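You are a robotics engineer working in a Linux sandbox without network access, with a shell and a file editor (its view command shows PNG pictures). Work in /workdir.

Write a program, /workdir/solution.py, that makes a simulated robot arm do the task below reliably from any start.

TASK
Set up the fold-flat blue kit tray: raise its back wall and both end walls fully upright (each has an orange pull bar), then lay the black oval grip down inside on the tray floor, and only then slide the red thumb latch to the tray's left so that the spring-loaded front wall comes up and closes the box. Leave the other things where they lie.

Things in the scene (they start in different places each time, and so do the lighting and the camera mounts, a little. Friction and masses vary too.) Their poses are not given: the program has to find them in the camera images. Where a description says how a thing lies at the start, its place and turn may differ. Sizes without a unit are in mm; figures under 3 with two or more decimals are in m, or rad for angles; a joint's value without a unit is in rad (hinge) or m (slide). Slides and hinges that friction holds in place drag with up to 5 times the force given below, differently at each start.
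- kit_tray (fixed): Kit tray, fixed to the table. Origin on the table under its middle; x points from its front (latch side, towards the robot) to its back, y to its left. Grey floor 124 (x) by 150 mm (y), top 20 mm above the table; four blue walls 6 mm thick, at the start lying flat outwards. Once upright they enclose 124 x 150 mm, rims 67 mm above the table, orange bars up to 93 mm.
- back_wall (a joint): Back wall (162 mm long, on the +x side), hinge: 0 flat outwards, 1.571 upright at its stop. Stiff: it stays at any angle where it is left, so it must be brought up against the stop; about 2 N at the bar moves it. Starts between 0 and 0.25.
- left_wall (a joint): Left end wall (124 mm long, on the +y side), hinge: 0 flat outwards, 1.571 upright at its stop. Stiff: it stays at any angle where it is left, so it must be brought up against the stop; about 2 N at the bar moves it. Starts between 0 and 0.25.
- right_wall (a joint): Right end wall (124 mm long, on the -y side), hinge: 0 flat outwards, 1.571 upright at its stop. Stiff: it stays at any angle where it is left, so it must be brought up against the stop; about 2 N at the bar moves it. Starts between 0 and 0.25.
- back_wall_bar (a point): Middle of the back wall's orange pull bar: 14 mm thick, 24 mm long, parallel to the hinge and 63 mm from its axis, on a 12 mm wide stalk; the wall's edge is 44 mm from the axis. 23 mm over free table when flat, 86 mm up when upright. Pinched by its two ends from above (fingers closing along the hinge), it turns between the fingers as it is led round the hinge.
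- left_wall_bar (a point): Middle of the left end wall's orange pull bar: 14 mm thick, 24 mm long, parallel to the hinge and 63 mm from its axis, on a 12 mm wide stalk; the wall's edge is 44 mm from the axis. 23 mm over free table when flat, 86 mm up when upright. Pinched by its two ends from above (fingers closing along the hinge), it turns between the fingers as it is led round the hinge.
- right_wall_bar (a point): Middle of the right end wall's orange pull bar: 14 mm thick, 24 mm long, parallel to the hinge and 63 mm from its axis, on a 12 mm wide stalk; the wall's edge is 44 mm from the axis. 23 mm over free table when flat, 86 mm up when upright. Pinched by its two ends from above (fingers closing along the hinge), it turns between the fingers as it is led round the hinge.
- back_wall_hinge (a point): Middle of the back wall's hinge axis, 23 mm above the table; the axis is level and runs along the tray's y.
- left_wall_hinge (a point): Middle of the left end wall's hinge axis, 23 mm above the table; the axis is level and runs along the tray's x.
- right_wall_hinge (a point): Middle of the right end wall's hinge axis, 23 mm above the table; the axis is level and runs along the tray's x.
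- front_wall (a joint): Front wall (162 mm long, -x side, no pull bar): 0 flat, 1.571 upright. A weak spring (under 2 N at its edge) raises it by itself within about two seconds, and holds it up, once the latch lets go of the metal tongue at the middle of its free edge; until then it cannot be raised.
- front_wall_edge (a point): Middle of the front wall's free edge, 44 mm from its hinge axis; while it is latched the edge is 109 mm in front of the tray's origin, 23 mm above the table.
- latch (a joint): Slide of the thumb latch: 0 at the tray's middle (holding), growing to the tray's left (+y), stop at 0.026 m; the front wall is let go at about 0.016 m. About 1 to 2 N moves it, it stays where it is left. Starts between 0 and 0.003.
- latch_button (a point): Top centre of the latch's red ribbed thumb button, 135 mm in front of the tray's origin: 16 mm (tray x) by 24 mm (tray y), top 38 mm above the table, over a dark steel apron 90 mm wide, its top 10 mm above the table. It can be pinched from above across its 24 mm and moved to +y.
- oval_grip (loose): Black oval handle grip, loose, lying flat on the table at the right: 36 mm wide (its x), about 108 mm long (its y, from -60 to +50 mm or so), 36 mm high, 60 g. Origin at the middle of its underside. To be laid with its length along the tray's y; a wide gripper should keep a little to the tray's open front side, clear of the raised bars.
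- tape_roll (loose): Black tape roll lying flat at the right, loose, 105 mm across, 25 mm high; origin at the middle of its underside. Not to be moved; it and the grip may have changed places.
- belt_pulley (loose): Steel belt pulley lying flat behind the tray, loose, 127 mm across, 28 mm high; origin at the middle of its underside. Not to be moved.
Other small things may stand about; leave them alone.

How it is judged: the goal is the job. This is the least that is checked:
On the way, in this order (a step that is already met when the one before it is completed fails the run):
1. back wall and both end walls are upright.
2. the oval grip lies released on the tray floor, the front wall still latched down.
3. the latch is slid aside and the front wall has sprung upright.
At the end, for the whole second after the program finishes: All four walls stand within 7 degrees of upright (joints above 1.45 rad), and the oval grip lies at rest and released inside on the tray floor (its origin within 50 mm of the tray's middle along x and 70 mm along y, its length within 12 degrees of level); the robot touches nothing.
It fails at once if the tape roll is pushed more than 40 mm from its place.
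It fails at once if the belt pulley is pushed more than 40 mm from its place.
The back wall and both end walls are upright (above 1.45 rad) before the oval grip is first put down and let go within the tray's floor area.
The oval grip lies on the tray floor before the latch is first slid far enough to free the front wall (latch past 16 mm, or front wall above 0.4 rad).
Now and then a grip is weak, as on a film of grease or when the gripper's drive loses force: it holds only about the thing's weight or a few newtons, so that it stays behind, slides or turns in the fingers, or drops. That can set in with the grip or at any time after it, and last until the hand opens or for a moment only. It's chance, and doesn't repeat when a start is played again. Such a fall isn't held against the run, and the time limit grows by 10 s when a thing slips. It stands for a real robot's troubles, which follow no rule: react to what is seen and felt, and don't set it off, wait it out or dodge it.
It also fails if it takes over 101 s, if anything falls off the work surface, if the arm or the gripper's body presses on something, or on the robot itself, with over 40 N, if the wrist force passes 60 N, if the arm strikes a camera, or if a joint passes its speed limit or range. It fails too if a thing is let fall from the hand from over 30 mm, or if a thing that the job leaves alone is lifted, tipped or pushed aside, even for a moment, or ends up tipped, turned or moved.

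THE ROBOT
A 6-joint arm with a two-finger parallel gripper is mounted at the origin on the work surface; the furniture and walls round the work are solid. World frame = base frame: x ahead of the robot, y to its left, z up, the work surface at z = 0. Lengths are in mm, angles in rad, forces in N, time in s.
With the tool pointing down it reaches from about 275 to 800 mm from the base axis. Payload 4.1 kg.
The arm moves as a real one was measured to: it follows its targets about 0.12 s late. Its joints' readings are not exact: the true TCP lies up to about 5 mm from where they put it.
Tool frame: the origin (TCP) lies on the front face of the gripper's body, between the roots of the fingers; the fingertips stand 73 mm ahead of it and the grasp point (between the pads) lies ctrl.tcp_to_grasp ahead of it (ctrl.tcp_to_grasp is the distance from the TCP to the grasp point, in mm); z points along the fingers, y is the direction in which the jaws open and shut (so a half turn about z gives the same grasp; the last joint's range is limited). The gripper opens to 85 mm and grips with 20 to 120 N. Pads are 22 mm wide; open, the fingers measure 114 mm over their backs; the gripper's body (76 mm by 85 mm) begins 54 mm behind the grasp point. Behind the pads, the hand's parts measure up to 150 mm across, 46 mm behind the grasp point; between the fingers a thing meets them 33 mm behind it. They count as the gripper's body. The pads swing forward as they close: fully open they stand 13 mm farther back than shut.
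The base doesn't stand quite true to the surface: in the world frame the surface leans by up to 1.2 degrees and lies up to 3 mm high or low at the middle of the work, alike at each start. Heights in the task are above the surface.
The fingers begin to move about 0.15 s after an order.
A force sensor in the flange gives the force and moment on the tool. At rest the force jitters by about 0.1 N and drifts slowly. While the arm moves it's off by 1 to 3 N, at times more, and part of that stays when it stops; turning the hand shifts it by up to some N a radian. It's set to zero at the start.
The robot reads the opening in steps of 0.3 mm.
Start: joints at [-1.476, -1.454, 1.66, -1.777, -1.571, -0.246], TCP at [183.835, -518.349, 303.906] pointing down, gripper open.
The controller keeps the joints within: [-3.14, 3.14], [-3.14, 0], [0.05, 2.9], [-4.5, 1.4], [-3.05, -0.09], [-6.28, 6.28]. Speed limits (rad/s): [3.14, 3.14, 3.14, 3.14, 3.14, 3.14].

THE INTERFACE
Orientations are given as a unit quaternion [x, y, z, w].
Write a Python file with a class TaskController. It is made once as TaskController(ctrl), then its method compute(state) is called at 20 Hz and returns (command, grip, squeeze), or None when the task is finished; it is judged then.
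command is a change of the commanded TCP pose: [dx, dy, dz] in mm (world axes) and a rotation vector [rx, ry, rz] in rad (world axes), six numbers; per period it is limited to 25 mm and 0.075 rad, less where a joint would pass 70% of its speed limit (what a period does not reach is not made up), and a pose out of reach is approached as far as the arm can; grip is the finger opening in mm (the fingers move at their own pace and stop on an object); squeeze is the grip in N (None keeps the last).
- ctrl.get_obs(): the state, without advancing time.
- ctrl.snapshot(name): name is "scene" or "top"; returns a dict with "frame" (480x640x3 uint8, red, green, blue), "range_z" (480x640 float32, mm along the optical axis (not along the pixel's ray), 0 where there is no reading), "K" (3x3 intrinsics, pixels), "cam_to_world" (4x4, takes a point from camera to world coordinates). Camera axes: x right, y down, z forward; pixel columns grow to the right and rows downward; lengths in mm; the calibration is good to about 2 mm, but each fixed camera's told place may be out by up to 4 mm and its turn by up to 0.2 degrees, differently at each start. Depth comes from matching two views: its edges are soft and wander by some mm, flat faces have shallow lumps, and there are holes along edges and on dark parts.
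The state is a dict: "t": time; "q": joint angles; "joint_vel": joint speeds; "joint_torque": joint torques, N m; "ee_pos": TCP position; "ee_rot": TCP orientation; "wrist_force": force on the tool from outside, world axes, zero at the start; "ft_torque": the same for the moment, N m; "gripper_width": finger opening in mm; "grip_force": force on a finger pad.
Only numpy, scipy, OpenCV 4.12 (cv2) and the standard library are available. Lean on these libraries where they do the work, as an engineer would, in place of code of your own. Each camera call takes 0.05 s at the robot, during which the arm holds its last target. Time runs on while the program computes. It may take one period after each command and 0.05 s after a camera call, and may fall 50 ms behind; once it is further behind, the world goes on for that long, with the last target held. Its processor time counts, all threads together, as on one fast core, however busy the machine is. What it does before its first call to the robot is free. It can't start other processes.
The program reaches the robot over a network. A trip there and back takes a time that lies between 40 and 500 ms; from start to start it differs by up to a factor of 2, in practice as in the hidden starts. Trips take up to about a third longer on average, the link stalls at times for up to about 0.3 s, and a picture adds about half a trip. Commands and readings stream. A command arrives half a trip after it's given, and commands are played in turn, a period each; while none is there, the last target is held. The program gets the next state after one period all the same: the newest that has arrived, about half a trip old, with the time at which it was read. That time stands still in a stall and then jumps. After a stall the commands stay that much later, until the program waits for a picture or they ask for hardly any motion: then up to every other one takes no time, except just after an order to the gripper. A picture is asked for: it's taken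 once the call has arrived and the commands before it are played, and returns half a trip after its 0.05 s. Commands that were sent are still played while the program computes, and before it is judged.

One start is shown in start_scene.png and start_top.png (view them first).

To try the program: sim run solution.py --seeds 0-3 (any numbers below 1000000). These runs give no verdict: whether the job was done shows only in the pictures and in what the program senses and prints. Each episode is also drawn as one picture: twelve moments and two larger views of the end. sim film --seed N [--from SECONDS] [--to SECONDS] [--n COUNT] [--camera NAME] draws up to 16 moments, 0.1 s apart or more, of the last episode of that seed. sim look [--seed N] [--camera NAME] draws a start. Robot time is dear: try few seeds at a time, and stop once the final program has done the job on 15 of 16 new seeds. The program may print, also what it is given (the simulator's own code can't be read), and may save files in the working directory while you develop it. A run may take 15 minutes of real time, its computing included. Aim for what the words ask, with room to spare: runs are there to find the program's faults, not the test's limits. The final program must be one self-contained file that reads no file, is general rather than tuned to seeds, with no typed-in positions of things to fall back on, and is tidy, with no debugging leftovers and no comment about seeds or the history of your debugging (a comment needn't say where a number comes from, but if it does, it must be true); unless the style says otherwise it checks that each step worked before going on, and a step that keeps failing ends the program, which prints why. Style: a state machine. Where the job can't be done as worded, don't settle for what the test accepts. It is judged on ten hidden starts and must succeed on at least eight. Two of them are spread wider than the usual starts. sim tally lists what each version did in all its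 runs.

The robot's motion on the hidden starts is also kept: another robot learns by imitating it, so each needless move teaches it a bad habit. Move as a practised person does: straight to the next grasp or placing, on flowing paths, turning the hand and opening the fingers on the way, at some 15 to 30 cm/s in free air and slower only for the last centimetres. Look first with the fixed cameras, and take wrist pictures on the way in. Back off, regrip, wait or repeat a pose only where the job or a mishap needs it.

View /workdir/start_scene.png

View /workdir/start_top.png

```bash
cd /workdir; ls -la; sim --help; sim run --help; sim film --help; sim look --help; nproc; python3 -c "import matplotlib; print(1)"
```

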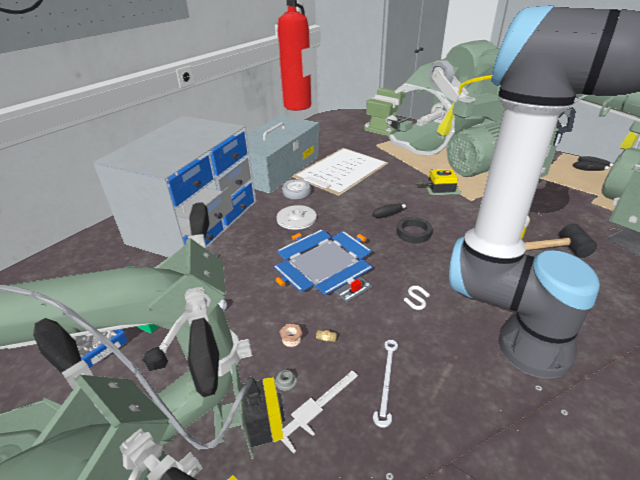

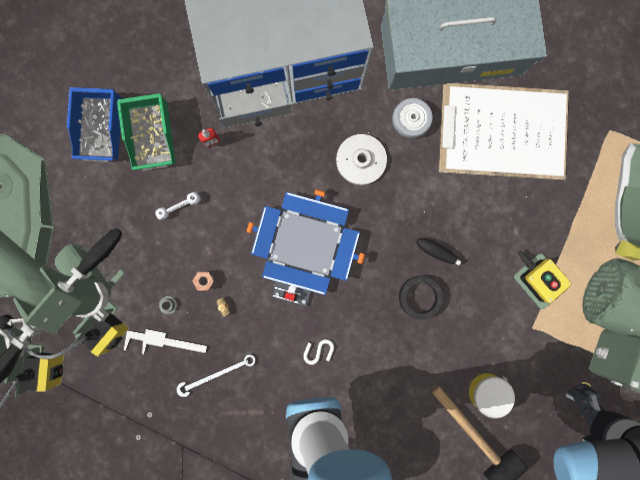

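```text
total 808
drwxr-xr-x  3 agent agent   4096 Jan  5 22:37 .
drwxr-xr-x 23 root  root    4096 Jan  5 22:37 ..
drwxr-xr-x  2 agent agent   4096 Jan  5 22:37 pics
-rw-r--r--  1 agent agent 418512 Jan  1  1970 start_scene.png
-rw-r--r--  1 agent agent 390797 Jan  1  1970 start_top.png
usage: sim [-h] {run,look,film,tally} ...

positional arguments:
  {run,look,film,tally}

options:
  -h, --help            show this help message and exit
usage: sim run [-h] [--seeds SEEDS] [--film] program

positional arguments:
  program

options:
  -h, --help     show this help message and exit
  --seeds SEEDS
  --film
usage: sim film [-h] [--seed SEED] [--from START] [--to STOP] [--n N]
                [--camera CAMERA]

options:
  -h, --help       show this help message and exit
  --seed SEED
  --from START
  --to STOP
  --n N
  --camera CAMERA
usage: sim look [-h] [--seed SEED] [--camera CAMERA]

options:
  -h, --help       show this help message and exit
  --seed SEED
  --camera CAMERA
4
Traceback (most recent call last):
  File "<string>", line 1, in <module>
    import matplotlib; print(1)
    ^^^^^^^^^^^^^^^^^
ModuleNotFoundError: No module named 'matplotlib'
```

```bash
cd /workdir; mkdir -p data; cat > grab.py <<'E'
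import numpy as np, pickle, time, os
class TaskController:
    def __init__(s, ctrl): s.c=ctrl
    def compute(s, st):
        d={'st':st,'g':s.c.tcp_to_grasp}
        ts=[st['t']]
        for k,n in (('top','top'),('scene','scene'),('top2','top')):
            d[k]=s.c.snapshot(n); ts.append(s.c.get_obs()['t'])
        fn='data/s%d.pkl'%(time.time_ns())
        pickle.dump(d,open(fn,'wb')); print(fn,ts,s.c.tcp_to_grasp,[a for a in dir(s.c) if a[0]!='_'])
        return None
E
time sim run grab.py --seeds 0-7; ls data pics
```

```text
seed 0: ran (1.77 s)
  peaks (forces smoothed over 0.04 s; joint_speed as a share of its limit): {'wrist_N': 0.04, 'joint_speed': 0.0}
  printed:
    data/s1799188692724854129.pkl [0.0, 0.125, 0.2833, 0.4333] 53.900000000000006 ['PlanningError', 'get_obs', 'snapshot', 'tcp_to_grasp']
seed 1: ran (1.92 s)
  peaks (forces smoothed over 0.04 s; joint_speed as a share of its limit): {'wrist_N': 0.04, 'joint_speed': 0.0}
  printed:
    data/s1799188692650628660.pkl [0.0, 0.1583, 0.3667, 0.575] 53.900000000000006 ['PlanningError', 'get_obs', 'snapshot', 'tcp_to_grasp']
seed 2: ran (1.77 s)
  peaks (forces smoothed over 0.04 s; joint_speed as a share of its limit): {'wrist_N': 0.04, 'joint_speed': 0.0}
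  printed:
    data/s1799188692669218502.pkl [0.0, 0.125, 0.275, 0.4333] 53.900000000000006 ['PlanningError', 'get_obs', 'snapshot', 'tcp_to_grasp']
seed 3: ran (1.86 s)
  peaks (forces smoothed over 0.04 s; joint_speed as a share of its limit): {'wrist_N': 0.04, 'joint_speed': 0.0}
  printed:
    data/s1799188692722072439.pkl [0.0, 0.1417, 0.325, 0.5083] 53.900000000000006 ['PlanningError', 'get_obs', 'snapshot', 'tcp_to_grasp']
seed 4: ran (1.9 s)
  peaks (forces smoothed over 0.04 s; joint_speed as a share of its limit): {'wrist_N': 0.04, 'joint_speed': 0.0}
  printed:
    data/s1799188700212811958.pkl [0.0, 0.15, 0.35, 0.55] 53.900000000000006 ['PlanningError', 'get_obs', 'snapshot', 'tcp_to_grasp']
seed 5: ran (1.78 s)
  peaks (forces smoothed over 0.04 s; joint_speed as a share of its limit): {'wrist_N': 0.04, 'joint_speed': 0.0}
  printed:
    data/s1799188700062939744.pkl [0.0, 0.125, 0.2917, 0.45] 53.900000000000006 ['PlanningError', 'get_obs', 'snapshot', 'tcp_to_grasp']
seed 6: ran (1.82 s)
  peaks (forces smoothed over 0.04 s; joint_speed as a share of its limit): {'wrist_N': 0.04, 'joint_speed': 0.0}
  printed:
    data/s1799188700311798717.pkl [0.0, 0.1333, 0.3, 0.475] 53.900000000000006 ['PlanningError', 'get_obs', 'snapshot', 'tcp_to_grasp']
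seed 7: ran (1.88 s)
  peaks (forces smoothed over 0.04 s; joint_speed as a share of its limit): {'wrist_N': 0.04, 'joint_speed': 0.0}
  printed:
    data/s1799188701056083648.pkl [0.0, 0.1417, 0.3417, 0.5333] 53.900000000000006 ['PlanningError', 'get_obs', 'snapshot', 'tcp_to_grasp']
8 run
data:
s1799188692650628660.pkl
s1799188692669218502.pkl
s1799188692722072439.pkl
s1799188692724854129.pkl
s1799188700062939744.pkl
s1799188700212811958.pkl
s1799188700311798717.pkl
s1799188701056083648.pkl

pics:

real	0m17.210s
user	0m0.021s
sys	0m0.012s
```

```bash
cd /workdir/data; i=0; for f in 692724854129 692650628660 692669218502 692722072439 700212811958 700062939744 700311798717 701056083648; do mv s1799188$f.pkl d$i.pkl; i=$((i+1)); done; cd ..; cat > v.py <<'E'
import pickle,numpy as np,cv2
np.set_printoptions(precision=3,suppress=True)
D=[pickle.load(open(f'data/d{i}.pkl','rb')) for i in range(8)]
print(D[0]['st'])
for d in D[:3]:
  for c in('top','scene'): print(d[c]['K'],d[c]['cam_to_world'])
im=np.vstack([np.hstack([D[r*3+c]['top']['frame'] for c in range(3)]) for r in range(2)])
cv2.imwrite('a.png',im[...,::-1])
im=np.vstack([np.hstack([D[2+r*3+c]['scene']['frame'] for c in range(3)]) for r in range(2)])
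cv2.imwrite('b.png',im[...,::-1])
E
python3 v.py; ls pics; sim look --seed 0 --camera foo
```

View /workdir/a.png

View /workdir/b.png

```text
{'t': 0.0, 'q': array([-1.476, -1.454,  1.66 , -1.777, -1.571, -0.246]), 'joint_vel': array([ 0.   , -0.   , -0.001,  0.   , -0.001, -0.   ]), 'joint_torque': array([ -0.38 , -27.932, -22.666,  -2.521,  -0.018,   0.005]), 'ee_pos': array([ 183.824, -518.338,  303.891]), 'ee_rot': array([ 0.817, -0.577, -0.   , -0.   ]), 'wrist_force': array([0., 0., 0.]), 'ft_torque': array([-0.   , -0.001,  0.   ]), 'grip_force': 0.0, 'gripper_width': 85.536}
[[547.871   0.    315.398]
 [  0.    547.871 229.91 ]
 [  0.      0.      1.   ]] [[   0.004   -0.996    0.086  478.765]
 [  -1.      -0.004    0.003   19.491]
 [  -0.003   -0.086   -0.996 1365.514]
 [   0.       0.       0.       1.   ]]
[[414.035   0.    325.835]
 [  0.    414.035 243.52 ]
 [  0.      0.      1.   ]] [[ -0.812  -0.334   0.479  20.837]
 [ -0.583   0.51   -0.632 706.477]
 [ -0.033  -0.792  -0.609 738.267]
 [  0.      0.      0.      1.   ]]
[[547.871   0.    315.398]
 [  0.    547.871 229.91 ]
 [  0.      0.      1.   ]] [[  -0.019   -0.998    0.061  481.048]
 [  -1.       0.019   -0.003    8.06 ]
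 [   0.002   -0.061   -0.998 1362.589]
 [   0.       0.       0.       1.   ]]
[[414.035   0.    325.835]
 [  0.    414.035 243.52 ]
 [  0.      0.      1.   ]] [[ -0.785  -0.369   0.498  36.09 ]
 [ -0.62    0.487  -0.615 724.255]
 [ -0.016  -0.792  -0.611 743.11 ]
 [  0.      0.      0.      1.   ]]
[[547.871   0.    315.398]
 [  0.    547.871 229.91 ]
 [  0.      0.      1.   ]] [[  -0.029   -0.996    0.082  465.266]
 [  -1.       0.03     0.007    1.364]
 [  -0.01    -0.082   -0.997 1389.014]
 [   0.       0.       0.       1.   ]]
[[414.035   0.    325.835]
 [  0.    414.035 243.52 ]
 [  0.      0.      1.   ]] [[ -0.791  -0.369   0.488  16.694]
 [ -0.611   0.49   -0.621 704.515]
 [ -0.01   -0.79   -0.613 748.787]
 [  0.      0.      0.      1.   ]]
refused: cameras: scene, top
```

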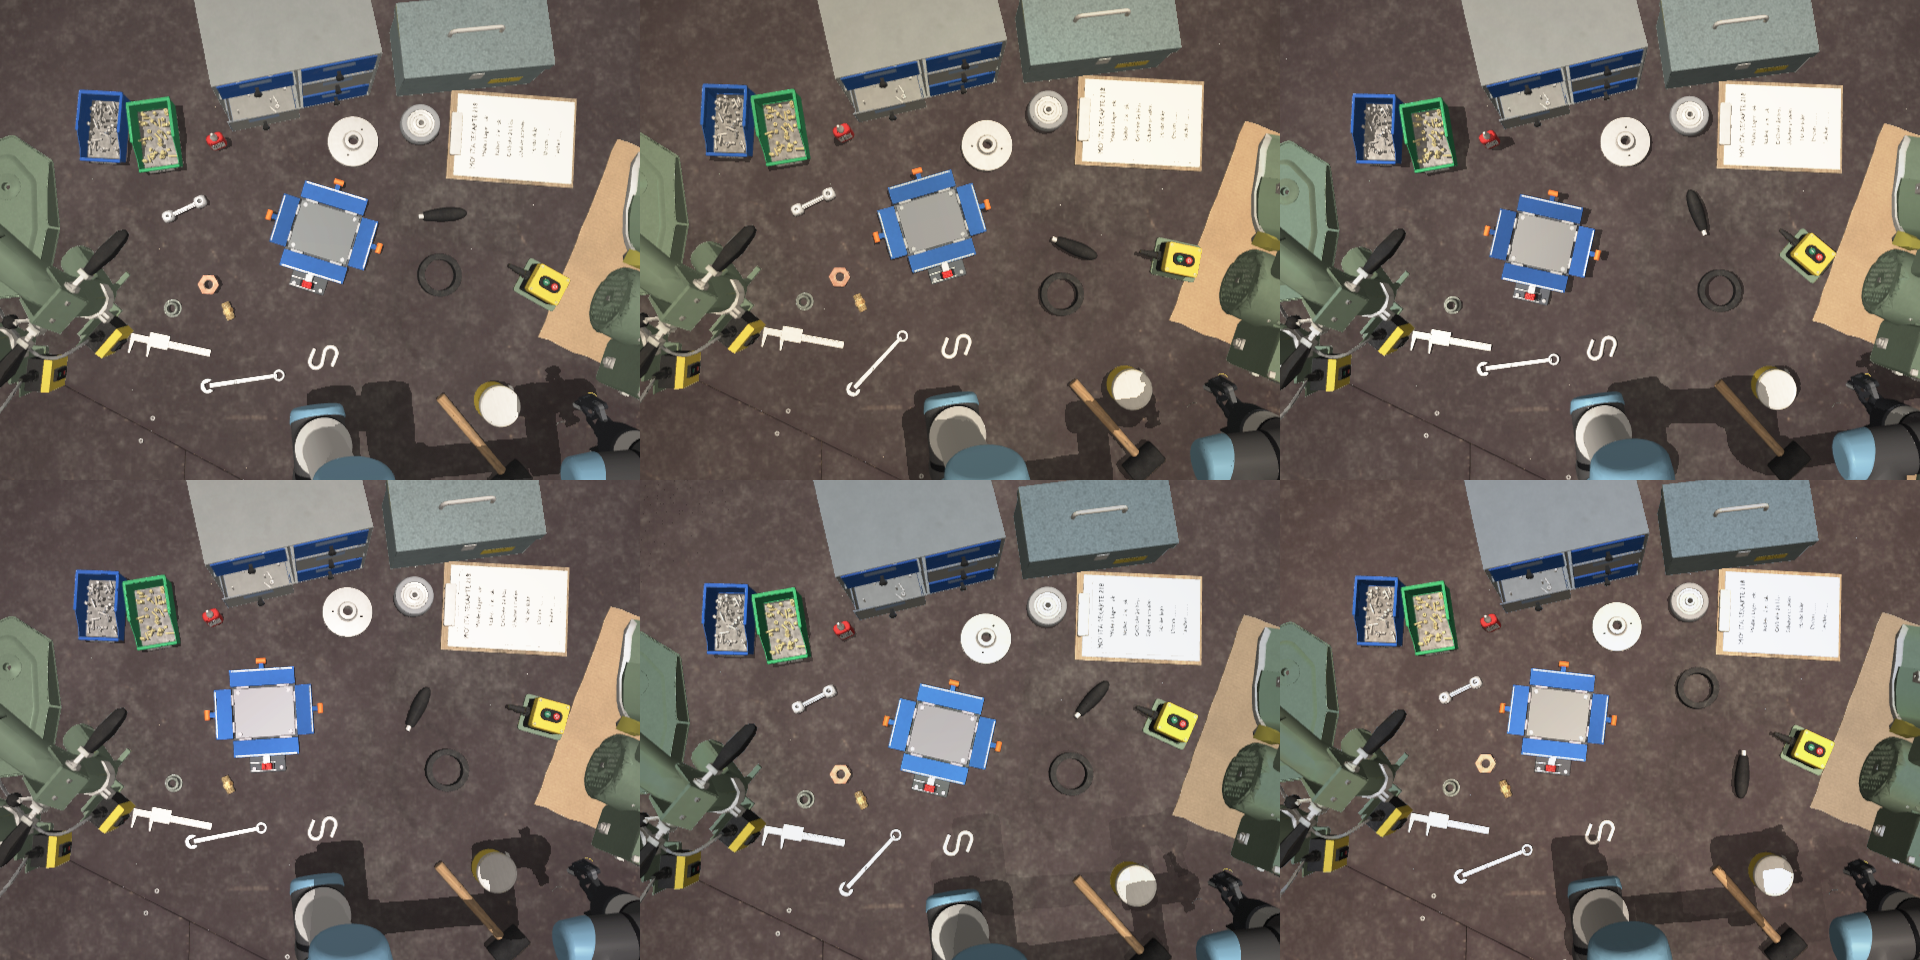

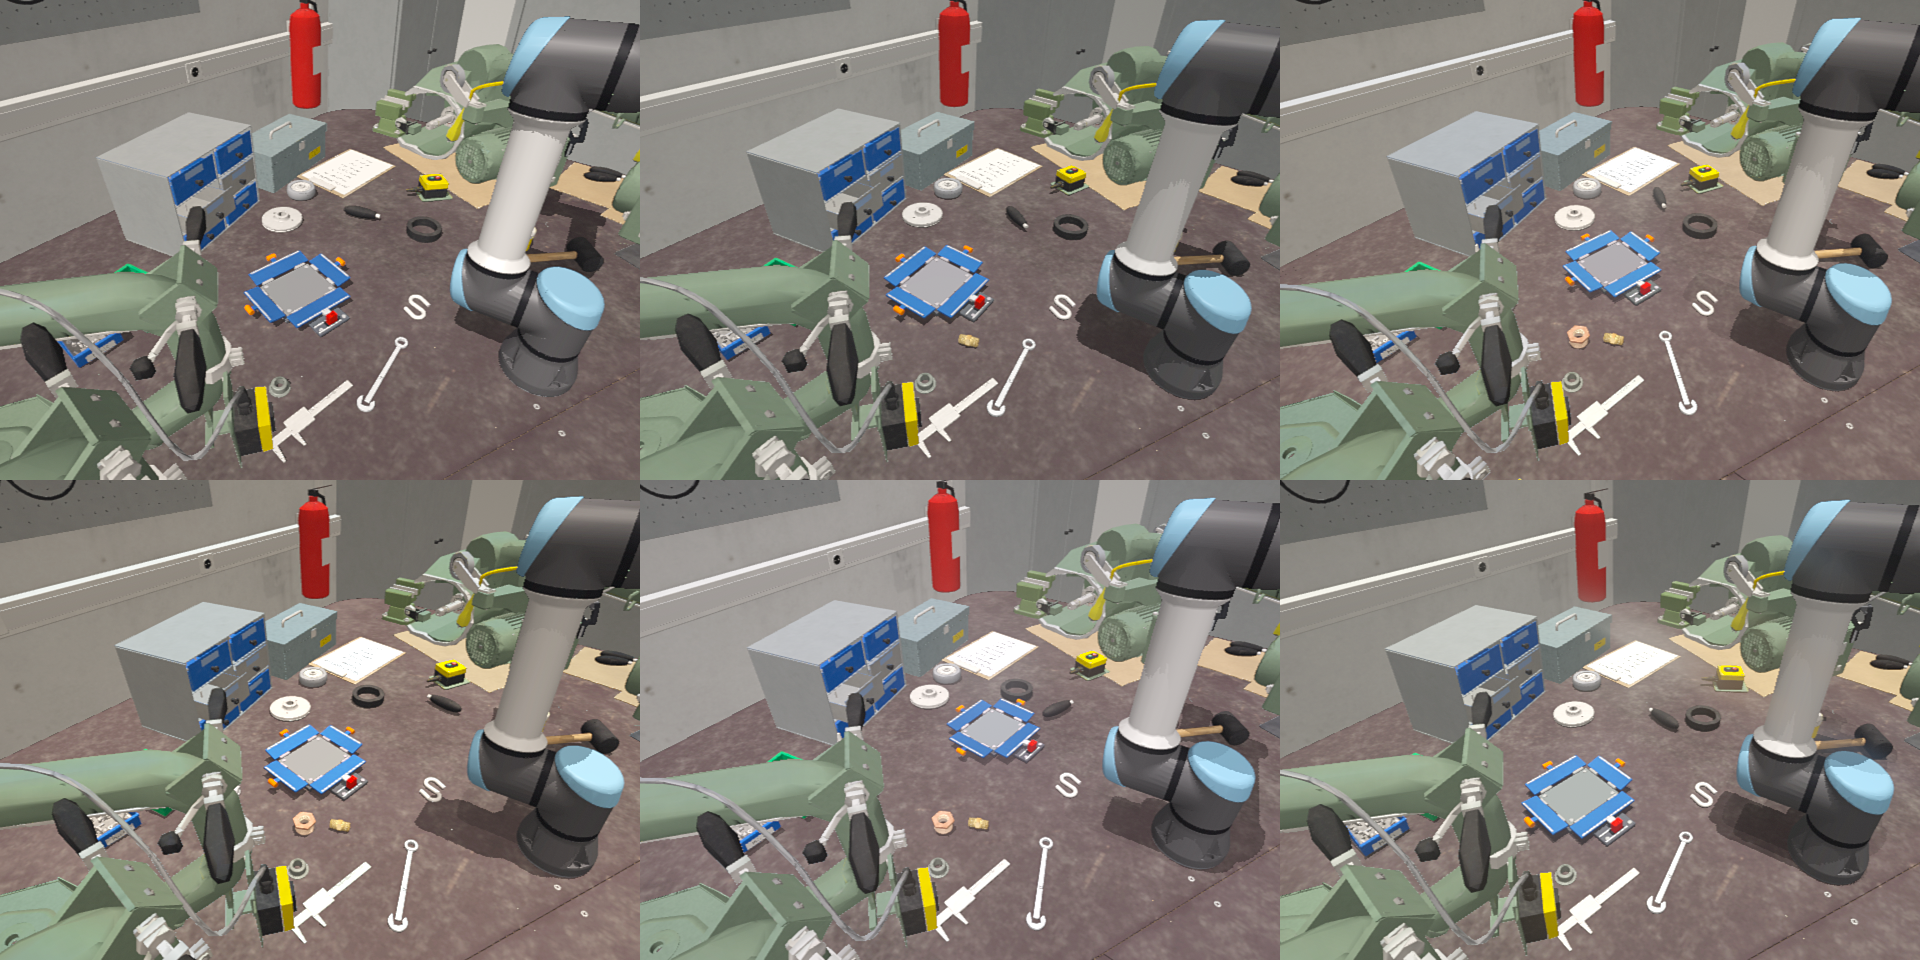

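```bash
cd /workdir; cat > v.py <<'E'
import pickle,numpy as np,cv2
np.set_printoptions(precision=4,suppress=True)
D=[pickle.load(open(f'data/d{i}.pkl','rb')) for i in range(8)]
def cloud(s):
    K=s['K'];z=s['range_z'];v,u=np.mgrid[:480,:640]
    p=np.dstack([(u-K[0,2])/K[0,0]*z,(v-K[1,2])/K[1,1]*z,z]);T=s['cam_to_world']
    return p@T[:3,:3].T+T[:3,3], z>0
def plane(P,ok):
    m=ok&(abs(P[...,2])<25)&(np.hypot(P[...,0]-520,P[...,1]+50)<400)
    p=P[m];A=np.c_[p[:,0]-550,p[:,1],np.ones(len(p))];w=np.ones(len(p),bool)
    for th in(10,6,4,4,3):
        c=np.linalg.lstsq(A[w],p[w,2],rcond=None)[0];w=abs(A@c-p[:,2])<th
    return c,np.std((A@c-p[:,2])[w]),w.mean()
for d in D:
    print(*[plane(*cloud(d[c])) for c in('top','scene')])
rows=[]
for cam,sl in(('top',np.s_[160:310,250:490]),('scene',np.s_[180:330,230:470])):
    s=D[0][cam];P,ok=cloud(s);c=plane(P,ok)[0]
    h=P[...,2]-(c[0]*(P[...,0]-550)+c[1]*P[...,1]+c[2])
    hm=cv2.applyColorMap(np.clip((h+10)*255/60,0,255).astype('u1'),cv2.COLORMAP_JET);hm[~ok]=0
    rows.append(cv2.resize(np.hstack([s['frame'][...,::-1][sl],hm[sl]]),None,fx=4,fy=4,interpolation=cv2.INTER_NEAREST))
cv2.imwrite('a.png',np.vstack(rows))
cv2.imwrite('b.png',np.hstack([cv2.resize(D[3]['top']['frame'][170:300,200:330,::-1],None,fx=7,fy=7,interpolation=cv2.INTER_NEAREST),cv2.resize(D[3]['scene']['frame'][220:350,235:365,::-1],None,fx=7,fy=7,interpolation=cv2.INTER_NEAREST)]))
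E
python3 v.py
```

View /workdir/a.png

View /workdir/b.png

```text
(array([0.012 , 0.0047, 4.7533]), np.float64(1.6444160880518492), np.float64(0.568070369857321)) (array([ 0.0098,  0.0079, -5.0364]), np.float64(1.5233876640255102), np.float64(0.6685332011892964))
(array([ 0.011 ,  0.0073, -4.4469]), np.float64(1.645020490175144), np.float64(0.525204368498102)) (array([ 0.0128,  0.0084, -2.9955]), np.float64(1.5191059556113846), np.float64(0.6830938771306453))
(array([0.0125, 0.0058, 3.1195]), np.float64(1.6496582976832663), np.float64(0.5441545018194175)) (array([ 0.0117,  0.0086, -7.8547]), np.float64(1.5400650726323184), np.float64(0.6286657073388577))
(array([0.0092, 0.0018, 2.7826]), np.float64(1.6491482087663731), np.float64(0.5371533629538838)) (array([0.0122, 0.0022, 1.932 ]), np.float64(1.5060406799193717), np.float64(0.7112959484840354))
(array([0.0099, 0.0047, 3.4728]), np.float64(1.6433834530804812), np.float64(0.5570865875282557)) (array([0.0103, 0.0038, 1.0788]), np.float64(1.5210491574757876), np.float64(0.6944669147387155))
(array([ 0.0116,  0.0057, -6.5501]), np.float64(1.651581885284908), np.float64(0.4921756081929127)) (array([ 0.0115,  0.0035, -0.9037]), np.float64(1.5221170456329536), np.float64(0.6818715949150732))
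(array([ 0.013 ,  0.0033, -0.7303]), np.float64(1.6575997768344681), np.float64(0.5142610554002959)) (array([0.0142, 0.0034, 0.2865]), np.float64(1.5367598542486491), np.float64(0.6885677090252132))
(array([0.0152, 0.0065, 0.9547]), np.float64(1.6444968194317473), np.float64(0.5429316099519953)) (array([0.0098, 0.0048, 0.1434]), np.float64(1.5312031139237592), np.float64(0.668329376617141))
```

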